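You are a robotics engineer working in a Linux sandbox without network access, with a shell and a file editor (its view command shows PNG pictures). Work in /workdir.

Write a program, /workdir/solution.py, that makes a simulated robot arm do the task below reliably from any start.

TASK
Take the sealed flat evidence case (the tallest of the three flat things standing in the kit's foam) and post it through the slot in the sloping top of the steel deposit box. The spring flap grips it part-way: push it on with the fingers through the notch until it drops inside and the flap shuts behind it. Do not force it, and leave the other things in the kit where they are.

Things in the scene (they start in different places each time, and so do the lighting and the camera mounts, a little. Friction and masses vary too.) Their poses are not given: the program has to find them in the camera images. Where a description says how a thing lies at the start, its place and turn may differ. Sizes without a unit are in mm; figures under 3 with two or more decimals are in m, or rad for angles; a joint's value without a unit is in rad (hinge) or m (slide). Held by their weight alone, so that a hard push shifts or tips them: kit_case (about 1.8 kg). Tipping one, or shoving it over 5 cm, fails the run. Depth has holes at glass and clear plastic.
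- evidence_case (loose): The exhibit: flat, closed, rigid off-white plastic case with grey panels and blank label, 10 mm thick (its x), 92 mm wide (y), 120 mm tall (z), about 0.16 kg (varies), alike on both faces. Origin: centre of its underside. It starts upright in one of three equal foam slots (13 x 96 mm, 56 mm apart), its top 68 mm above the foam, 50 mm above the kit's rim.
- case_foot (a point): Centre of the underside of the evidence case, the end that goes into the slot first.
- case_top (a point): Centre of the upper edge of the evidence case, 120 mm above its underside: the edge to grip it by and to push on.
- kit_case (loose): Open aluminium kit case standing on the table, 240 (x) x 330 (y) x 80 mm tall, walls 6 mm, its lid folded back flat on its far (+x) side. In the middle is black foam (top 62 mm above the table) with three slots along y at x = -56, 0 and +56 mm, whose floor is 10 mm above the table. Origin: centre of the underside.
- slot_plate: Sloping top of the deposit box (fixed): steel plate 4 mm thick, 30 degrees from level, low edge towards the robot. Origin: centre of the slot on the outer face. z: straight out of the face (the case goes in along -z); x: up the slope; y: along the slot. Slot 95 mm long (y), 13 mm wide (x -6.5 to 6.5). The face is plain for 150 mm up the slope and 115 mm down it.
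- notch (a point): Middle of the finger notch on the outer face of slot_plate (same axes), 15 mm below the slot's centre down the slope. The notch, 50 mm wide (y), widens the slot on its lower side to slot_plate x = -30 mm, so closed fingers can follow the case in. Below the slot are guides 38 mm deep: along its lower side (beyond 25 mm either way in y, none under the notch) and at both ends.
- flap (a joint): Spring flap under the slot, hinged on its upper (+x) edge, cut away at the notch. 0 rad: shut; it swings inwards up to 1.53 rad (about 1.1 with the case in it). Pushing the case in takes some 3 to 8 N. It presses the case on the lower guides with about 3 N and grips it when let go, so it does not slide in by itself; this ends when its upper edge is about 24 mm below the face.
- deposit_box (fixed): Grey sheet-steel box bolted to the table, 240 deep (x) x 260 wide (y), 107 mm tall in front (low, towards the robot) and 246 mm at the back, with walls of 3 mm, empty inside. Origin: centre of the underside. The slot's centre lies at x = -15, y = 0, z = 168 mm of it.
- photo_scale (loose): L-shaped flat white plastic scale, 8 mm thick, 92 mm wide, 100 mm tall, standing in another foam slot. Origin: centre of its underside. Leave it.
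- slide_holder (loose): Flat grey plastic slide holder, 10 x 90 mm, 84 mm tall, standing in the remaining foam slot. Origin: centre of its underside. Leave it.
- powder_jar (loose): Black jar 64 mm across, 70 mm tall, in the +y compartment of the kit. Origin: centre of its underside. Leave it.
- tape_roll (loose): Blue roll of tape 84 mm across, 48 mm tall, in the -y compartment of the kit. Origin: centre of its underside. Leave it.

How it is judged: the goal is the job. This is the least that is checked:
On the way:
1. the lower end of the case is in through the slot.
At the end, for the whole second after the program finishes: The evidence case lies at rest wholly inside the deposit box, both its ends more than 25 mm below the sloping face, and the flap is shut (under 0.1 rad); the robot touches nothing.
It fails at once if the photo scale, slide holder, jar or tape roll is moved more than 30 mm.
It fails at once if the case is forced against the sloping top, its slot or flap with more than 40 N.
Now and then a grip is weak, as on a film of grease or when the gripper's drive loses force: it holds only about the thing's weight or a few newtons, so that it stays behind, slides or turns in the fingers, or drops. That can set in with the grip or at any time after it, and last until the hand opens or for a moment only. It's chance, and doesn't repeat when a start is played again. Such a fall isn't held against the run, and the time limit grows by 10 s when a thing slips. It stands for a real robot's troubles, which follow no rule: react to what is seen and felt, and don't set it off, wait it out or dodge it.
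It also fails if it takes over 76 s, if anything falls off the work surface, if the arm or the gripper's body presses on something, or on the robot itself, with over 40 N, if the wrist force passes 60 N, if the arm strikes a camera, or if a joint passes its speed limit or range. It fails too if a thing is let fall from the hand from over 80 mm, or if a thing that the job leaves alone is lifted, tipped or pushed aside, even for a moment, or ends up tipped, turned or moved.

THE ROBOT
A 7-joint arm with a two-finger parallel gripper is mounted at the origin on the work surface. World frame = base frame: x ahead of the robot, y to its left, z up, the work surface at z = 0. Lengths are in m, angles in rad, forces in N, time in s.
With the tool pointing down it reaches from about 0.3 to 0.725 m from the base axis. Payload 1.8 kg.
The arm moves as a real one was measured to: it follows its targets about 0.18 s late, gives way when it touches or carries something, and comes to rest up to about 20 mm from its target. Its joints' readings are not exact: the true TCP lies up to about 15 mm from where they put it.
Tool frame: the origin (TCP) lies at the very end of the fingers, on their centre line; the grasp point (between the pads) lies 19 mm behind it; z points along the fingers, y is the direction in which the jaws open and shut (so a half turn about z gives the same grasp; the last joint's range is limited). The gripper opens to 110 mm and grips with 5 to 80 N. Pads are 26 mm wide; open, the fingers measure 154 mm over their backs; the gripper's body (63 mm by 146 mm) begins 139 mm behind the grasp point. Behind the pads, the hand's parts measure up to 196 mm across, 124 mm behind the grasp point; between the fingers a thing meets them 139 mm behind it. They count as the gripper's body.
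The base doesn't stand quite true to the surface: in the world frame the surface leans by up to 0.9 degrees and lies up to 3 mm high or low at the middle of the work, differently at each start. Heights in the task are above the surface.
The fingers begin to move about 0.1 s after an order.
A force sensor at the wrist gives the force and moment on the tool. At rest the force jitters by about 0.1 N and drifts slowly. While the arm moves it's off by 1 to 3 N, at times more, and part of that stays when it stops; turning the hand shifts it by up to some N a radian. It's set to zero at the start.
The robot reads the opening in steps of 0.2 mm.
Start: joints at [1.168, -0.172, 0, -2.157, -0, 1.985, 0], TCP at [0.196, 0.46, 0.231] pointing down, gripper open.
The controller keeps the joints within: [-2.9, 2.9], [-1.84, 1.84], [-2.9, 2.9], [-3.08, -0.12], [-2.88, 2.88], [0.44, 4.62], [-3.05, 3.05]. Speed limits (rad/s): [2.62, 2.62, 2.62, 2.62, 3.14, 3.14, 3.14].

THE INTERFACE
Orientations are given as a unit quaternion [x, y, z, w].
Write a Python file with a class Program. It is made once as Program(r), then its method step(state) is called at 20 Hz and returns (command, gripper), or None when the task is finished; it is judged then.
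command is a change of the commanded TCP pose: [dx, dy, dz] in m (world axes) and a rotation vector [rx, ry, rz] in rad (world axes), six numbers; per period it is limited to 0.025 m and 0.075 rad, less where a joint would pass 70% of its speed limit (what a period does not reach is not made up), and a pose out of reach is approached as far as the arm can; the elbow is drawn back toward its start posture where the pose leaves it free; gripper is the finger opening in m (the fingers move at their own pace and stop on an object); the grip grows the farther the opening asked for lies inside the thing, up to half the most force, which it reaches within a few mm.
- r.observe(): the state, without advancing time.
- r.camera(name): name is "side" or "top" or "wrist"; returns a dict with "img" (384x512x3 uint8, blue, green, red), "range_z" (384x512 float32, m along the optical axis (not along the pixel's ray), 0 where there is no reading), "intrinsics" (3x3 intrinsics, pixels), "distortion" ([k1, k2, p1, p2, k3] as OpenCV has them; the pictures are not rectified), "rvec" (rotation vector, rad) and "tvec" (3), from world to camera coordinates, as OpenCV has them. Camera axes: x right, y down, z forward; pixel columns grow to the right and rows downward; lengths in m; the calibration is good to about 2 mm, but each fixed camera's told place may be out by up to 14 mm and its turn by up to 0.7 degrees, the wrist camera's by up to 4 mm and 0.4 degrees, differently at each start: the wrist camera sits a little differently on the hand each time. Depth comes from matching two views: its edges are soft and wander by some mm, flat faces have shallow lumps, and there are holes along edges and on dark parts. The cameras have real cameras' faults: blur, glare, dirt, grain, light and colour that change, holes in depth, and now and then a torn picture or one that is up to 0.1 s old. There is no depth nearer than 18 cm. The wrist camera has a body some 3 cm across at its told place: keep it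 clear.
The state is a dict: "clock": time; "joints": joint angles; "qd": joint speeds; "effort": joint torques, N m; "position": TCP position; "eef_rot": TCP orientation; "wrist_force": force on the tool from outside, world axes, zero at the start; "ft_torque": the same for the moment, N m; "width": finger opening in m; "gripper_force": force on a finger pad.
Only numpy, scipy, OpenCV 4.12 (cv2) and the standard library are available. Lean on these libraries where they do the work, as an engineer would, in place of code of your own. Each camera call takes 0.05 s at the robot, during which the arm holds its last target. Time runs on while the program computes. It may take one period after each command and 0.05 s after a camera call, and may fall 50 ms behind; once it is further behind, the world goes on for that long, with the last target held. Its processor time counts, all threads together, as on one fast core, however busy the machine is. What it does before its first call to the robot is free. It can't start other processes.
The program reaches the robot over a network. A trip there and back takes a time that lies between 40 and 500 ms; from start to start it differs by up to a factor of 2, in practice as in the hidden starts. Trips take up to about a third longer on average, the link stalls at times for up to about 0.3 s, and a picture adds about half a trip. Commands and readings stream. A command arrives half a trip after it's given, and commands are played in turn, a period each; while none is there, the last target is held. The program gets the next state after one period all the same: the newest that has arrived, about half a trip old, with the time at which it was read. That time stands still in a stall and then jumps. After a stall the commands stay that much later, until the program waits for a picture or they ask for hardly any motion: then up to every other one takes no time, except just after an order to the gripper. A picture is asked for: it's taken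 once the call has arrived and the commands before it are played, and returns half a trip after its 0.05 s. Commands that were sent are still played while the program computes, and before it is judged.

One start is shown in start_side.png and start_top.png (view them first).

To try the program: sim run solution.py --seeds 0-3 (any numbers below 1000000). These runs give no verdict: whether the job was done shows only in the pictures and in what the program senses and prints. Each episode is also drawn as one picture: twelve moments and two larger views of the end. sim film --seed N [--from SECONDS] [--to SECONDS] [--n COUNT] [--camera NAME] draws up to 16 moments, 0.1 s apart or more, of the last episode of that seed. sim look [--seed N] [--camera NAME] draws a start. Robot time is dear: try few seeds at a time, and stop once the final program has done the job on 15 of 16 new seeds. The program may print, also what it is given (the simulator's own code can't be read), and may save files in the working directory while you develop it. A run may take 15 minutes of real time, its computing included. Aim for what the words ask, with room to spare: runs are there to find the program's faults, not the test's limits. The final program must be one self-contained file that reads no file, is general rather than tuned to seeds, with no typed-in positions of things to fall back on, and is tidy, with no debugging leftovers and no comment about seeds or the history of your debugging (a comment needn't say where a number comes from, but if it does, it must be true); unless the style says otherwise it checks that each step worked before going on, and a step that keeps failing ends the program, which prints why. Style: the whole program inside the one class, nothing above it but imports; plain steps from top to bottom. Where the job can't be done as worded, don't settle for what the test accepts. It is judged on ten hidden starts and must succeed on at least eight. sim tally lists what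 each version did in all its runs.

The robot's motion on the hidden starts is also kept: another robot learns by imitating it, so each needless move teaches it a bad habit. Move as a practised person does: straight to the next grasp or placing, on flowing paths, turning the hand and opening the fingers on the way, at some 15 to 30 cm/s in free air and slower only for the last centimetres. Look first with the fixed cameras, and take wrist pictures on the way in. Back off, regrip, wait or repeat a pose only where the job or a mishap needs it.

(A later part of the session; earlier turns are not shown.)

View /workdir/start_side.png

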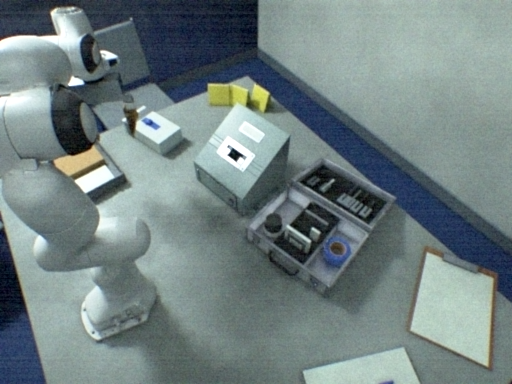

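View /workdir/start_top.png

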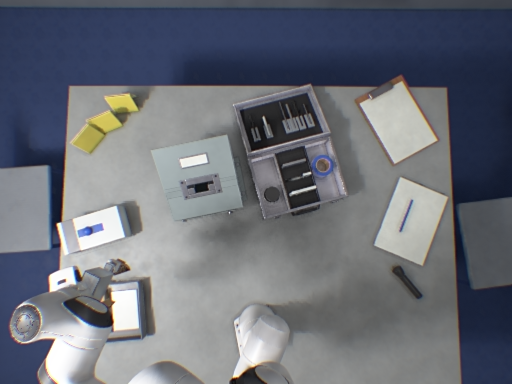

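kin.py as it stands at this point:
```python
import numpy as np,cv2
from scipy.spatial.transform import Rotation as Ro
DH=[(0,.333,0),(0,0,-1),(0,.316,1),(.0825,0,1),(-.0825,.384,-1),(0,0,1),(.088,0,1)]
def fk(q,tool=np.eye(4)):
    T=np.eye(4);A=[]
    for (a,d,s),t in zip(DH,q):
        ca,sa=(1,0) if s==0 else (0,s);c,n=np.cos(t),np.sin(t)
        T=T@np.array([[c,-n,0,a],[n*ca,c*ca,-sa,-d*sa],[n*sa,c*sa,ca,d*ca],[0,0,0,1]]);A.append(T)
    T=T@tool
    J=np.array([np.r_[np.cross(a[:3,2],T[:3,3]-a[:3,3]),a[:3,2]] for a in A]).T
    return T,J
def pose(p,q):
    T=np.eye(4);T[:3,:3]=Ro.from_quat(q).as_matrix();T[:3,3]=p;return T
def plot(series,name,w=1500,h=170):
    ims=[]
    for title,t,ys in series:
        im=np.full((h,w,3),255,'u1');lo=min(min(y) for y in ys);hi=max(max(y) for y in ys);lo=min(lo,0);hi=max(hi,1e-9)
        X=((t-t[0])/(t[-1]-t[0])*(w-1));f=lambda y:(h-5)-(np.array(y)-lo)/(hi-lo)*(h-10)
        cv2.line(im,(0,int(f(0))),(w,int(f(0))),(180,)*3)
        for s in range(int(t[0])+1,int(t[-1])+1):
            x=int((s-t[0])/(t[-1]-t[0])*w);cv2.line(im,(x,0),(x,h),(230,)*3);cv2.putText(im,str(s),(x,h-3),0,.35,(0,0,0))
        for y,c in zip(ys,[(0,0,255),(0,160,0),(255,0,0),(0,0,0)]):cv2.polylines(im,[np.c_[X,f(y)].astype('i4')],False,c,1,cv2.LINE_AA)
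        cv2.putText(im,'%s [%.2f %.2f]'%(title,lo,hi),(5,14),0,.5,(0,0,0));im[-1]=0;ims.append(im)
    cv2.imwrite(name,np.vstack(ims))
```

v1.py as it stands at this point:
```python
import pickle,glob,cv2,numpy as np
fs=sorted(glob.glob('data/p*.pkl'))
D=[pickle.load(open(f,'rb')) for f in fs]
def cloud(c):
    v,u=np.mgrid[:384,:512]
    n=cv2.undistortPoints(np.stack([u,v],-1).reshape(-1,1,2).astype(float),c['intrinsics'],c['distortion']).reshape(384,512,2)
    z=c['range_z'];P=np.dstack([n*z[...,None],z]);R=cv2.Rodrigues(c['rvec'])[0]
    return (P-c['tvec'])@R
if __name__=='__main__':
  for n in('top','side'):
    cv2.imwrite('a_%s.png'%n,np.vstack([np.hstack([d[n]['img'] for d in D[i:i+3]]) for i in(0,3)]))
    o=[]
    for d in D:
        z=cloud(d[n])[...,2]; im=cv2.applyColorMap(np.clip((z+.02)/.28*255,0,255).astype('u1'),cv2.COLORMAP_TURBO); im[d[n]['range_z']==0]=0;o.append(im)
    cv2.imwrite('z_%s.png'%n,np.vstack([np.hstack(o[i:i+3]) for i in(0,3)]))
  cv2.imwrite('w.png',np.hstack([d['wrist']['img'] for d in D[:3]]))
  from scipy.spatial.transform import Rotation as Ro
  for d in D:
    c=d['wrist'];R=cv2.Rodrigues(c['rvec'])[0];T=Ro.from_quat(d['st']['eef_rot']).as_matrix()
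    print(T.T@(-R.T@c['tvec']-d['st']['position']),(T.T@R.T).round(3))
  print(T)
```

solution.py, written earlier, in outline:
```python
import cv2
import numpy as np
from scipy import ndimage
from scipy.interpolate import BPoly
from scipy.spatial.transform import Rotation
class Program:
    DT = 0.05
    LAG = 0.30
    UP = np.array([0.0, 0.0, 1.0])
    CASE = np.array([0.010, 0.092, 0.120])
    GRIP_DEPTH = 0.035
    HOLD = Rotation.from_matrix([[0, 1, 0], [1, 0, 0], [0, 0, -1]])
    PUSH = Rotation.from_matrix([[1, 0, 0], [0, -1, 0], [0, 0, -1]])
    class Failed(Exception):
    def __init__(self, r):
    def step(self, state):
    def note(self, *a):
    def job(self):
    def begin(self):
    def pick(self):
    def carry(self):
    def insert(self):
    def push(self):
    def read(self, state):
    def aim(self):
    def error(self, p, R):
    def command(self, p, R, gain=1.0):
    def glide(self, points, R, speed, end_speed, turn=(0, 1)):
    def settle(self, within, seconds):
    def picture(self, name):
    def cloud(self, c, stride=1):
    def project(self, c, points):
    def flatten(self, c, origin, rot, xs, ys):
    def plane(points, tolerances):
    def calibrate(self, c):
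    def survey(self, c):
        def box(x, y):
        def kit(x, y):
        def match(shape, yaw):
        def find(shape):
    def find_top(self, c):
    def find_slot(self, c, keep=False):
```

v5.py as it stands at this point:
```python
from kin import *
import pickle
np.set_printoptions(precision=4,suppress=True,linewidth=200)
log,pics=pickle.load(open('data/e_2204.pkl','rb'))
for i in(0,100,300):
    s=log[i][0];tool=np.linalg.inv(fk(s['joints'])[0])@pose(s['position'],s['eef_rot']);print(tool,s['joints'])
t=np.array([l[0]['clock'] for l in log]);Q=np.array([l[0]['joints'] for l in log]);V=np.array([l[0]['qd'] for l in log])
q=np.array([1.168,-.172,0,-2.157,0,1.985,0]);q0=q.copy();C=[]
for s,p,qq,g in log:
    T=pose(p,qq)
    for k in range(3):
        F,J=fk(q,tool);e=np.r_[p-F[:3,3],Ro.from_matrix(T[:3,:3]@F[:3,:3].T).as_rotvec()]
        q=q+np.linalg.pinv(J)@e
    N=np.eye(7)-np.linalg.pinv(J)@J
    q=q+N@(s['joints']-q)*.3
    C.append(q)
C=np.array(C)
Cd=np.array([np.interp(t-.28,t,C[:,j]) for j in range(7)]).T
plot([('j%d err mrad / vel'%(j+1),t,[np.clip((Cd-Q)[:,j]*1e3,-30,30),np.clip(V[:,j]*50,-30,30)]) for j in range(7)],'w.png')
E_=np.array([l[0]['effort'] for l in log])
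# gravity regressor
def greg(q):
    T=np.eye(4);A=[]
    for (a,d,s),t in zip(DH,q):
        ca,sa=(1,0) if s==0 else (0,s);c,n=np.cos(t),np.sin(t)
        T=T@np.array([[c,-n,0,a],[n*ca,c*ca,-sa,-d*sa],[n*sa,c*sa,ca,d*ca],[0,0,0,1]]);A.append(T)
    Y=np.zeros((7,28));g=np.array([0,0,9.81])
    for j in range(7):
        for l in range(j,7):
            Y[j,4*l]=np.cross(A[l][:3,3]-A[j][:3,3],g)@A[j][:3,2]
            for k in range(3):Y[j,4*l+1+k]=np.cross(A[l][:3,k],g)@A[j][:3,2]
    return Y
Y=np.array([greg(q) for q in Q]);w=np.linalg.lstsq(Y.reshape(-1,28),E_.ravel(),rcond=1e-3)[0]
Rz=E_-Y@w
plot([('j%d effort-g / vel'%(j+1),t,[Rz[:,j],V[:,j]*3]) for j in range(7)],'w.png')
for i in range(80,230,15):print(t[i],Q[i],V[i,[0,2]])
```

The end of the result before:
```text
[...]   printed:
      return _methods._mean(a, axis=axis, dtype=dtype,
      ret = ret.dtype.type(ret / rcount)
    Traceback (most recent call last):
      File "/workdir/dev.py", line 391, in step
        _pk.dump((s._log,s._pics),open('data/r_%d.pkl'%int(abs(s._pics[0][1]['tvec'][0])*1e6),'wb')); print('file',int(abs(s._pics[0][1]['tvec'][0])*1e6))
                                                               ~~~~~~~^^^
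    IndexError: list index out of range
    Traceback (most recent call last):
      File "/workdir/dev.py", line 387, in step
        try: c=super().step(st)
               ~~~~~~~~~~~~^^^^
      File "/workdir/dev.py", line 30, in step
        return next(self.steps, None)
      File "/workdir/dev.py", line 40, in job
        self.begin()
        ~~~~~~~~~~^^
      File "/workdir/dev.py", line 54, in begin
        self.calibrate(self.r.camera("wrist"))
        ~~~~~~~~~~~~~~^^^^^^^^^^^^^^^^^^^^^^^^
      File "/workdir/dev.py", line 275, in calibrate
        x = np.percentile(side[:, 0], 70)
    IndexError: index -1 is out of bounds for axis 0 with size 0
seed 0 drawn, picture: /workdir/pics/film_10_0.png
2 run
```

```bash
cd /workdir; cat > show.py <<'E'
import sys,pickle,cv2,numpy as np
from kin import plot
log,pics=pickle.load(open('data/r_%s.pkl'%sys.argv[1],'rb'))
ims=[]
for n,c,s,v in pics:
    if abs(c['intrinsics'][0,0]-348)<2:
        im=cv2.resize(c['img'][90:290,180:330],None,fx=2.4,fy=2.4,interpolation=cv2.INTER_CUBIC);cv2.putText(im,'%s %.1f'%(n,s['clock']),(5,20),0,.6,(0,0,255),2);ims.append(im)
while len(ims)%5:ims.append(0*im)
cv2.imwrite('w.png',np.vstack([np.hstack(ims[i:i+5]) for i in range(0,len(ims),5)]))
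t=np.array([l[0]['clock'] for l in log]);A=lambda f:np.array([f(l) for l in log]).T
plot([('e mm',t,A(lambda l:l[4][:3]*1e3)),('e rot deg',t,A(lambda l:np.degrees(l[4][3:]))),('bias',t,A(lambda l:l[3][:3]*1e3)),('bias rot',t,A(lambda l:np.degrees(l[3][3:]))),('F',t,A(lambda l:l[0]['wrist_force'])),('speed',t,[np.r_[0,np.linalg.norm(np.diff(A(lambda l:l[0]['position'])),axis=0)/np.diff(t).clip(.05)]]),('width,gf',t,[A(lambda l:min(l[0]['width']*1e3,40)),A(lambda l:l[0]['gripper_force'])])],'p.png',h=140)
E
python3 show.py 22041; python3 - <<'E'
from v1 import *
o=[]
for d in D:
    z=d['wrist']['range_z'];im=cv2.applyColorMap(np.clip((z-.17)/.1*255,0,255).astype('u1'),cv2.COLORMAP_TURBO);im[z==0]=0;o.append(im[180:320])
cv2.imwrite('z.png',np.vstack([np.hstack(o[:3]),np.hstack(o[3:])]))
E
```

View /workdir/w.png

View /workdir/p.png

View /workdir/z.png

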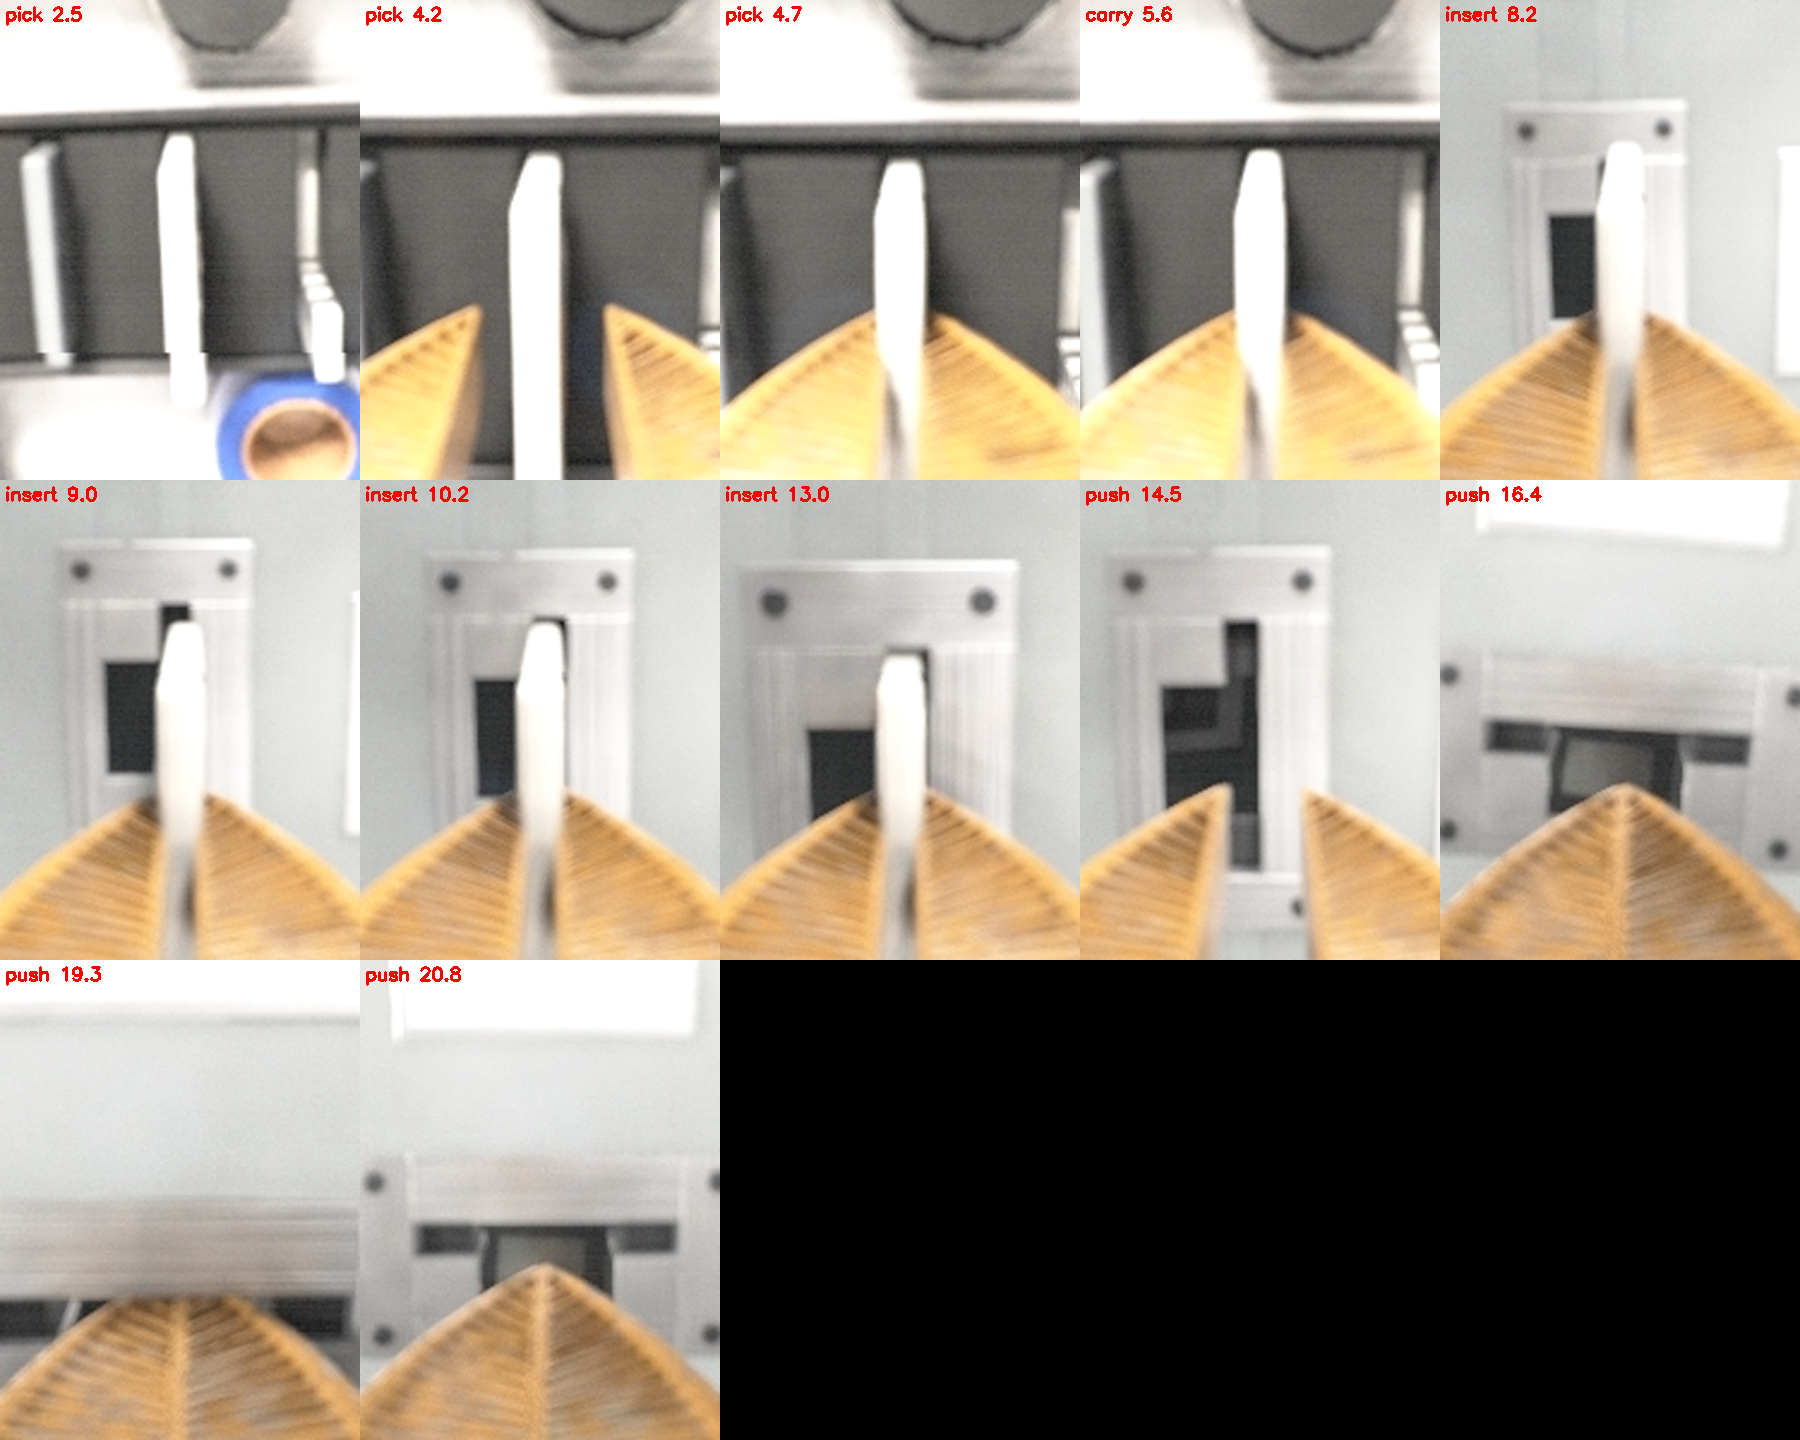

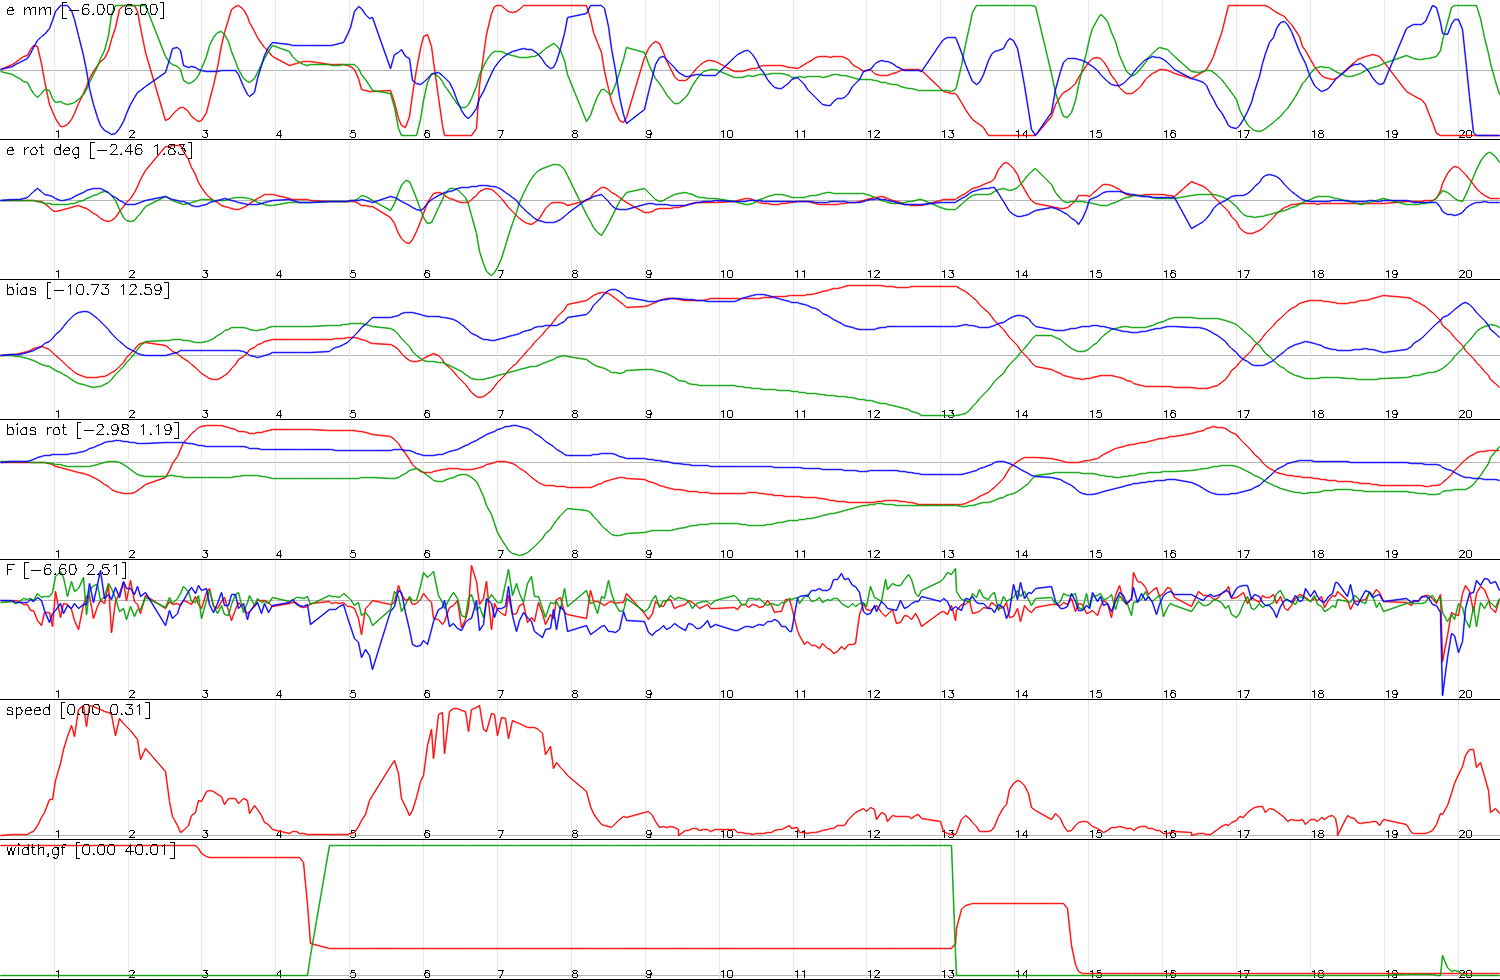

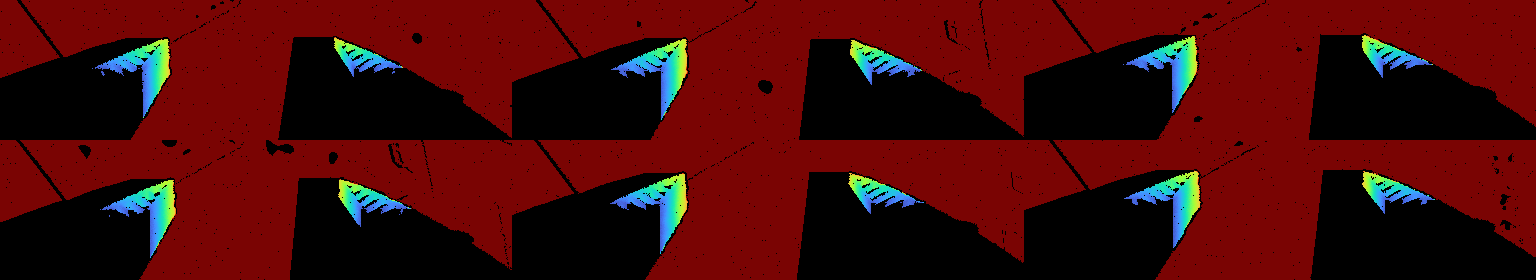

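```bash
cd /workdir; sim film --seed 0 --from 12.9 --to 14.4 --n 16 --camera wrist; sim tally; ls pics
```

```text
picture: /workdir/pics/part_0_0.png
version 1, probe.py: 6 runs, on seeds 0-5; peak wrist force 0 N, highest fall 0 mm, largest shift of a thing to be left alone 0 mm
version 2, base.py: 2 runs, on seeds 0-1; peak wrist force 2 N, highest fall 0 mm, largest shift of a thing to be left alone 0 mm
version 3, dev.py: 2 runs, on seeds 0-1; peak wrist force 4 N, highest fall 20 mm, largest shift of a thing to be left alone 0 mm
The program as it stands hasn't run.
film_10_0.png
film_8_0.png
film_8_1.png
part_0_0.png
```

View /workdir/pics/part_0_0.png

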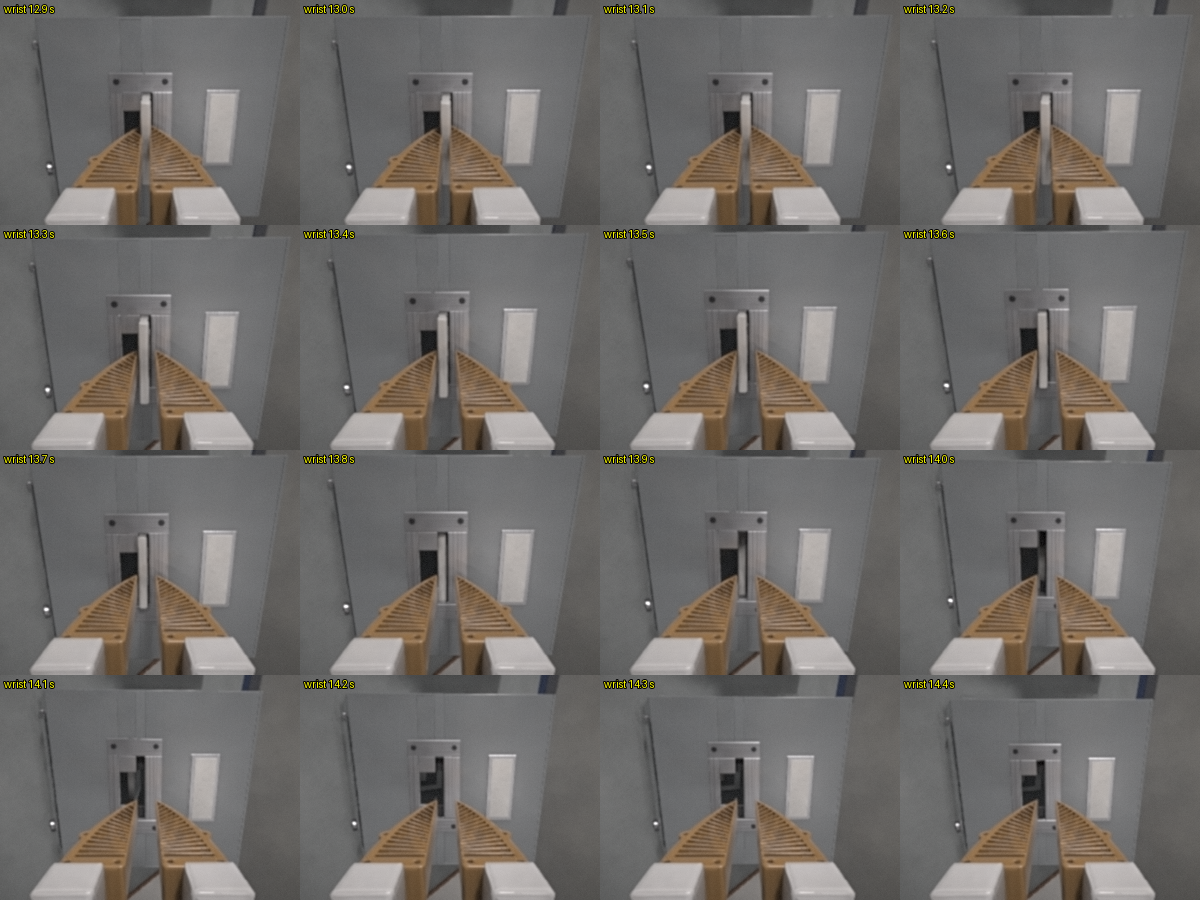

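```bash
cd /workdir; cat > fit.py <<'E'
from kin import *
import pickle,glob
from scipy.optimize import least_squares
np.set_printoptions(precision=3,suppress=True,linewidth=200)
tool=np.eye(4);tool[2,3]=.3483;fl=np.eye(4);fl[2,3]=.107
runs=[]
for f in sorted(glob.glob('data/e_*'))+sorted(glob.glob('data/r_*'))[:6]:
    log,_=pickle.load(open(f,'rb'));e='e_' in f
    t=np.array([l[0]['clock'] for l in log]);Q=np.array([l[0]['joints'] for l in log])
    for i in range(1,len(t)):t[i]=max(t[i],t[i-1]+.045)
    p=np.array([l[1] if e else l[2][0] for l in log])+np.array([.196,.46,.231])-log[0][0]['position']
    R=Ro.from_quat([l[2] if e else l[2][1].as_quat() for l in log])
    R=(Ro.from_matrix(fk([1.168,-.172,0,-2.157,0,1.985,0],tool)[0][:3,:3])*Ro.from_quat(log[0][0]['eef_rot']).inv())*R
    from scipy.spatial.transform import Slerp
    td=np.clip(t-.12,t[0],t[-1]);pd=np.array([np.interp(td,t,c) for c in p.T]).T;Rd=Slerp(t,R)(td)
    E=np.c_[pd-[l[0]['position'] for l in log],(Rd*Ro.from_quat([l[0]['eef_rot'] for l in log]).inv()).as_rotvec()]
    V=np.array([l[0]['qd'] for l in log]);J=np.array([fk(q,tool)[1] for q in Q]);Jf=np.array([fk(q,fl)[1] for q in Q])
    S=np.zeros_like(Q)
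    for i in range(1,len(Q)):S[i]=np.clip(S[i-1]+(Q[i]-Q[i-1])/.001,-1,1)
    held=np.array([l[0]['gripper_force']>10 for l in log]);A=np.gradient(V,t,axis=0)
    ok=(abs(V).max(1)<.35)&(t>1.5)&(abs(A).max(1)<.6)&(np.linalg.norm([l[0]['wrist_force'] for l in log],axis=1)<3)
    runs.append((t,E,V,J,Jf,S,held,ok))
def pred(x,r):
    t,E,V,J,Jf,S,held,ok=r
    K=np.diag([40,30,50,25,35,25,10.])*x[7]+np.einsum('nij,i,nik->njk',Jf,np.r_[[x[8]*100]*3,[x[9]]*3],Jf)
    tau=S*x[:7]+x[11:18]+held[:,None]*J[:,2]*1.6+V*np.array([4,6,5,5,3,2,1])*x[18]
    return np.einsum('nij,nj->ni',J,np.linalg.solve(K,tau[...,None])[...,0]+V*x[10])
w=np.array([1,1,1,.2,.2,.2])*1e3
x0=np.r_[[.7]*7,1,4,15,.09,[0]*7,1]
res=lambda x:np.r_[np.concatenate([((pred(x,r)-r[1])*w)[r[-1]].ravel() for r in runs]),(x[7]-1)*300,x[11:18]*10]
s=least_squares(res,x0,loss='soft_l1');print(s.x,np.abs(s.fun).mean(),np.concatenate([abs(r[1]*w)[r[-1]].ravel() for r in runs]).mean())
r=runs[2];P=pred(s.x,r);x=s.x
v=np.einsum('nij,nj->ni',r[3],r[2])*.18
plot([(str(i),r[0],[np.clip((r[1]-v)[:,i]*1e3,-40,40),np.clip((P-v)[:,i]*1e3,-40,40)]) for i in range(6)],'p.png')
E
python3 fit.py
```

View /workdir/p.png

```text
[ 0.297 -0.14   0.109  0.048  0.55   0.444  0.442  1.261  1.625 17.516  0.031 -0.765 -1.315  1.27   0.4    0.412  0.557  0.091  3.283] 1.1602655893209946 4.094156451677403
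```

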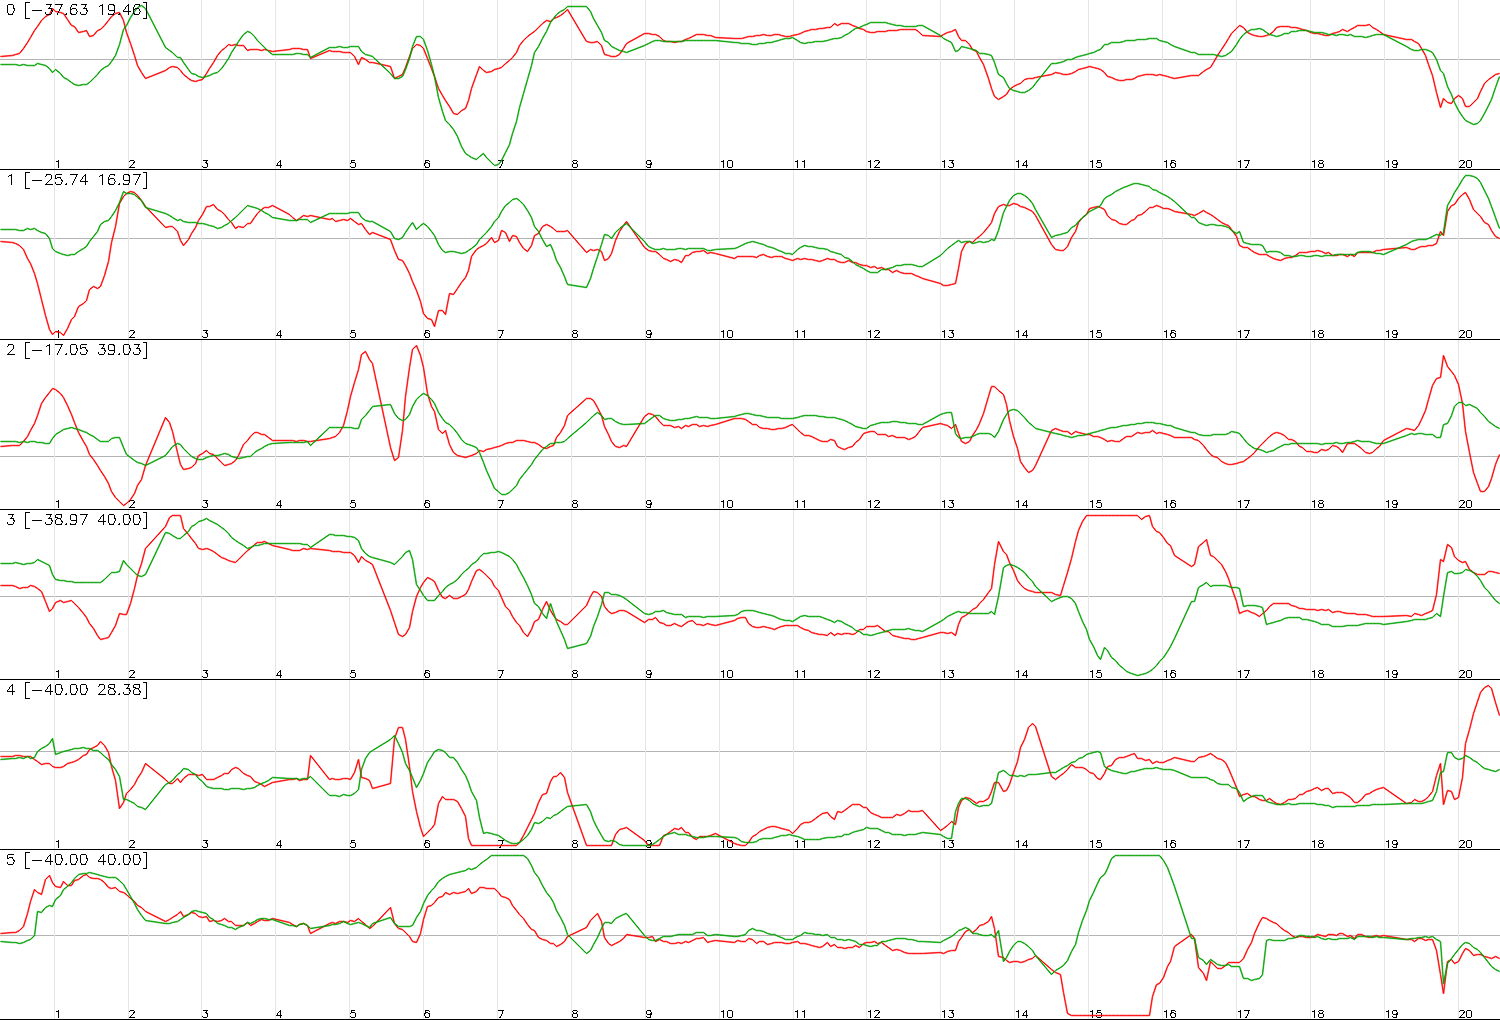

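```bash
cd /workdir; cat > fit2.py <<'E'
exec(open('fit.py').read().split('def pred')[0].replace("runs.append((t,E,V,J,Jf,S,held,ok))","runs.append((t,E,V,J,Jf,Q,held,A,np.array([l[0]['effort'] for l in log]),np.array([l[0]['wrist_force'] for l in log])))"))
exec('def greg'+open('v5.py').read().split('def greg')[1].split('Y=np.array([greg')[0])
t,E,V,J,Jf,Q,held,A,T,F=[np.concatenate(x) for x in zip(*runs)]
Y=np.array([greg(q) for q in Q])
# inertia: point masses on joint origins + rotor
def mreg(q,a):
    Ts=[];T=np.eye(4)
    for (aa,d,s),t in zip(DH,q):
        ca,sa=(1,0) if s==0 else (0,s);c,n=np.cos(t),np.sin(t)
        T=T@np.array([[c,-n,0,aa],[n*ca,c*ca,-sa,-d*sa],[n*sa,c*sa,ca,d*ca],[0,0,0,1]]);Ts.append(T)
    out=[]
    for l,p in((3,Ts[3][:3,3]),(4,Ts[4][:3,3]),(6,(Ts[6]@[0,0,.15,1])[:3])):
        Jv=np.array([np.cross(Ts[j][:3,2],p-Ts[j][:3,3])*(j<=l) for j in range(7)]).T;out.append(Jv.T@Jv@a)
    return np.array(out).T
M=np.array([mreg(q,a) for q,a in zip(Q,A)])
I=np.eye(7)
X=np.concatenate([Y,np.sign(V)[:,None]*I,V[:,None]*I,A[:,None]*I,M,np.ones_like(V)[:,None]*I],2)
k=(abs(V)>.015)&~held[:,None]&(np.linalg.norm(F,axis=1)<3)[:,None]
w=np.linalg.lstsq(X[k],T[k],rcond=1e-4)[0];print('fric',w[28:35],'visc',w[35:42],'rotor',w[42:49],w[49:52],'off',w[52:]);print([(X@w-T)[k[:,j],j].std().round(2) for j in range(7)],k.sum(0))
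U=T-Y@w[:28]
def pr(x):
    K=np.diag(x[:7])+np.einsum('nij,i,nik->njk',Jf,np.r_[[x[7]*100]*3,[x[8]]*3],Jf)
    D=np.diag([4,6,5,5,3,2,1.])*x[9]+np.einsum('nij,i,nik->njk',Jf,np.r_[[x[10]]*3,[x[11]]*3],Jf)
    return np.einsum('nij,nj->ni',J,np.linalg.solve(K,(U-x[13:20]+np.einsum('nij,nj->ni',D,V))[...,None])[...,0]+V*x[12])
ok=(abs(V).max(1)<.3);W=np.array([1,1,1,.2,.2,.2])*1e3
x0=np.r_[40,30,50,25,35,25,10,4,15,1,37,2,0,[0]*7]
s=least_squares(lambda x:np.r_[((pr(x)-E)*W)[ok].ravel(),(x-x0)[:7]*.3,x[13:]*5],x0,loss='soft_l1');print(s.x,abs(s.fun).mean())
P=pr(s.x);n=len(runs[2][0]);a=len(runs[0][0])+len(runs[1][0]);sl=slice(a,a+n)
plot([(str(i),t[sl],[np.clip(E[sl,i]*1e3,-40,40),np.clip(P[sl,i]*1e3,-40,40)]) for i in range(6)],'p.png')
E
python3 fit2.py
```

View /workdir/p.png

```text
fric [0.689 1.012 0.656 0.912 0.69  0.791 0.444] visc [ 0.641  0.213  0.147  0.463  0.025 -0.053  0.034] rotor [0.144 0.776 0.053 0.048 0.042 0.018 0.04 ] [0.877 3.758 2.601] off [-0.074  0.201  0.142 -2.638  0.061  0.479  0.017]
[np.float64(0.15), np.float64(0.26), np.float64(0.13), np.float64(0.18), np.float64(0.08), np.float64(0.06), np.float64(0.02)] [700 402 655 349 386 359 471]
[29.774 26.335 34.989 32.192 25.419 18.526  7.264  2.521 18.601  1.706 44.243  3.419 -0.045 -0.361  1.897  0.233 -3.121  0.136  0.35  -0.141] 0.939836131125567
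```

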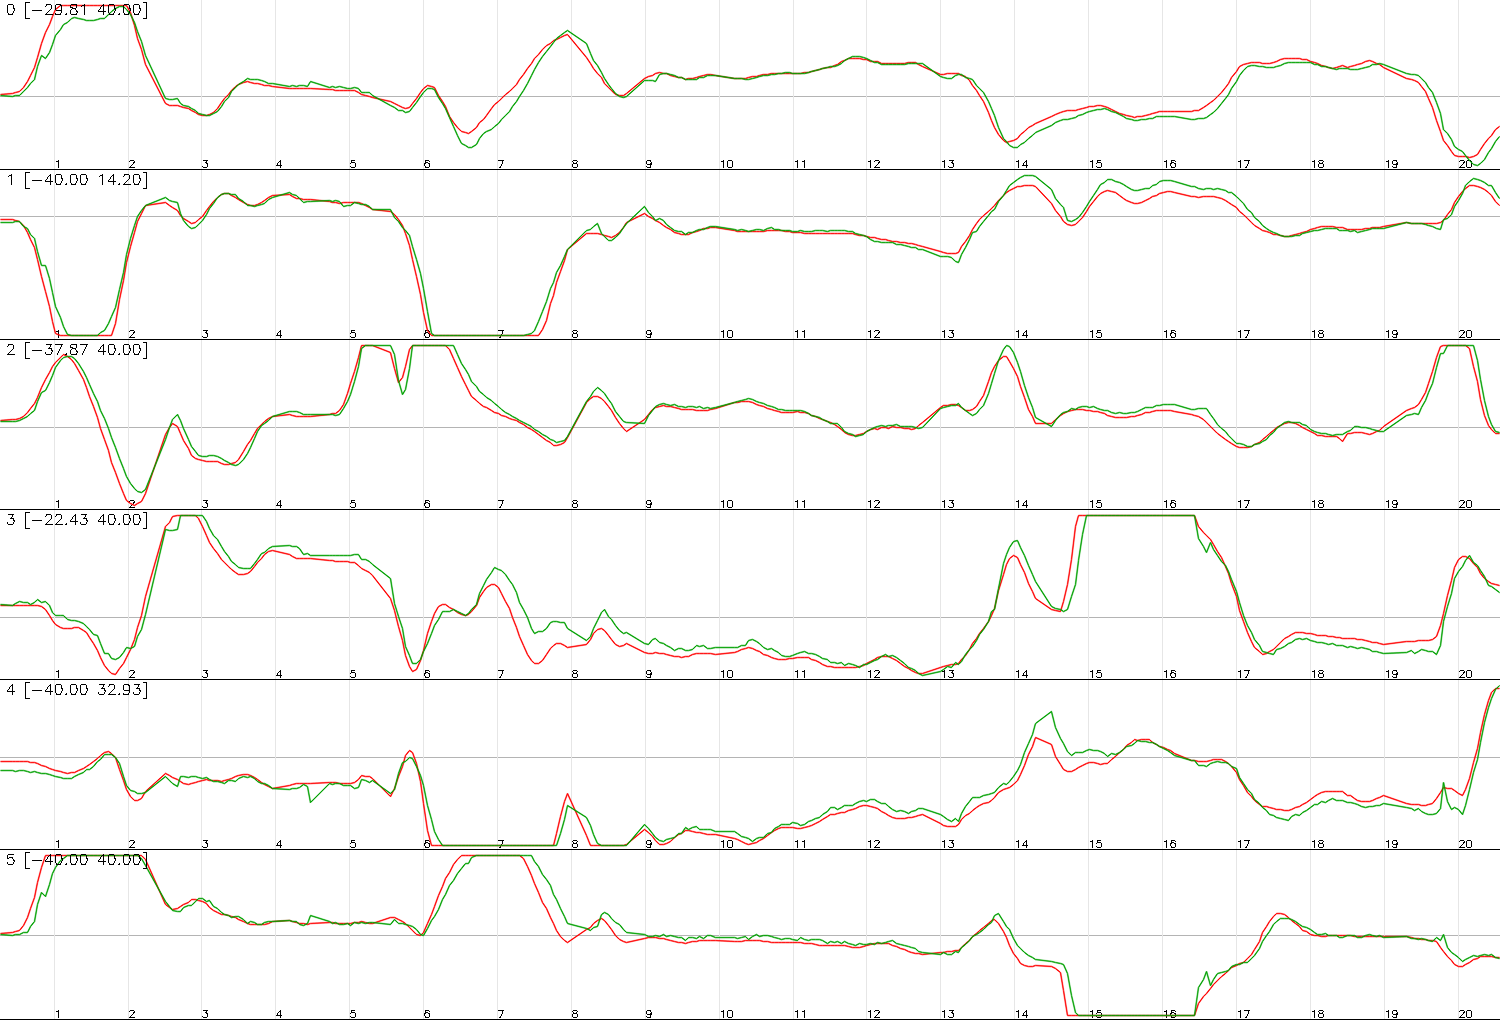

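```bash
cd /workdir; cat > v8.py <<'E'
import pickle,sys,glob,cv2,numpy as np
from solution import Program,Rotation
np.set_printoptions(precision=2,suppress=True,linewidth=200)
p=Program(None)
from v1 import D
for d in D:
    c=d['wrist'];p.read(d['st']);rot=Rotation.from_rotvec(c["rvec"]).inv()
    P=p.cloud(dict(c,rot=p.rot.inv()*rot,pos=p.rot.inv().apply(-rot.apply(c['tvec'])-p.pos)))*1e3
    P=P[(P[:,2]>-50)&(P[:,2]<-15)&(abs(P[:,0])<20)]
    inner=P[(abs(P[:,0])<5)&(abs(P[:,1]+55)<8)];y=np.median(inner[:,1])+55.2
    side=P[abs(abs(P[:,1]-y)-55.2-6)<4]
    r=P[(P[:,1]>0)&(P[:,0]>5)]
    print(len(inner),y,np.percentile(r[:,1],2)-55.2,np.degrees(np.polyfit(inner[:,2],inner[:,1],1)[0]),np.percentile(side[:,0],[50,70]),np.percentile(P[P[:,1]<0][:,0],1))
log,pics=pickle.load(open('data/r_22041.pkl','rb'))
o=[]
for n,c,s,v in pics[1:9]:
    L=c['hand_rot'].inv().apply(p.cloud(c)-c['hand_pos'])*1e3
    L=L[(abs(L[:,1])<3.5)&(abs(L[:,0])<70)&(L[:,2]<100)]
    im=np.zeros((500,220,3),'u1')
    for x,y,z in L:cv2.circle(im,(int(x*3+20),int(z*3+170)),1,(255,255,255))
    cv2.rectangle(im,(-200,int(170-37.3*3)),(int(47.7*3+20),int(170+82.7*3)),(0,0,255));o.append(im)
    T=L[(L[:,0]>16)&(L[:,0]<40)&(L[:,2]<0)]
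    if len(T)>20:print(n,len(T),np.median(T[:,2]),np.degrees(np.polyfit(T[:,0],T[:,2],1)[0]))
    if 'foot' in v:
        xs=np.arange(30,62,.25);ys=np.arange(-12,12.01,.25)
        I=p.flatten(c,c['hand_pos']+c['hand_rot'].apply([0,0,v['foot'][2]]),c['hand_rot'],xs,ys).clip(0)**2.2
        g=-np.gradient(I[abs(ys)<3].mean(0));x=xs[g.argmax()];gy=np.gradient(I[:,(xs>x-6)&(xs<x-2)].mean(1));print('   foot',x,ys[gy.argmax()],ys[gy.argmin()])
cv2.imwrite('w.png',np.hstack(o))
E
python3 v8.py
```

View /workdir/w.png

```text
305 -1.2549028159870517 -1.9490008573883841 -0.061457405925367074 [11.   11.57] -13.438071962459732
280 2.0866801834001336 1.8469818321833529 -0.8958623641039397 [ 9.63 10.24] -14.024568146638906
291 1.581248911274713 0.5158782267121467 -0.297493190682187 [12.96 13.51] -11.647837002281296
291 2.5573454573271306 1.6852604578982877 -0.4389462700337774 [10.6 11.2] -13.68868761422907
295 1.5902752707560524 0.5540170135145317 -0.6312215810720823 [13.63 14.16] -12.414302558734052
281 2.213723595864437 2.0133289165553094 -0.4623519716450984 [15.47 15.92] -9.114331052826719
pick 489 -37.4982174151571 0.21532809005482856
pick 474 -37.31282509223509 -0.36281649830329327
   foot 40.25 -8.75 4.25
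carry 221 -36.95008913669525 1.6990232335013191
   foot 44.75 -8.0 4.25
insert 491 -37.25946853946673 -0.1357443353322307
   foot 47.75 -7.75 5.25
insert 341 -37.24828896579771 0.10711606114271507
   foot 47.5 -7.25 -11.5
insert 521 -37.2502813330649 -0.5662007755028784
   foot 46.75 7.0 4.5
insert 531 -37.30281014307586 -0.5916151365944177
   foot 35.0 -9.0 4.25
```

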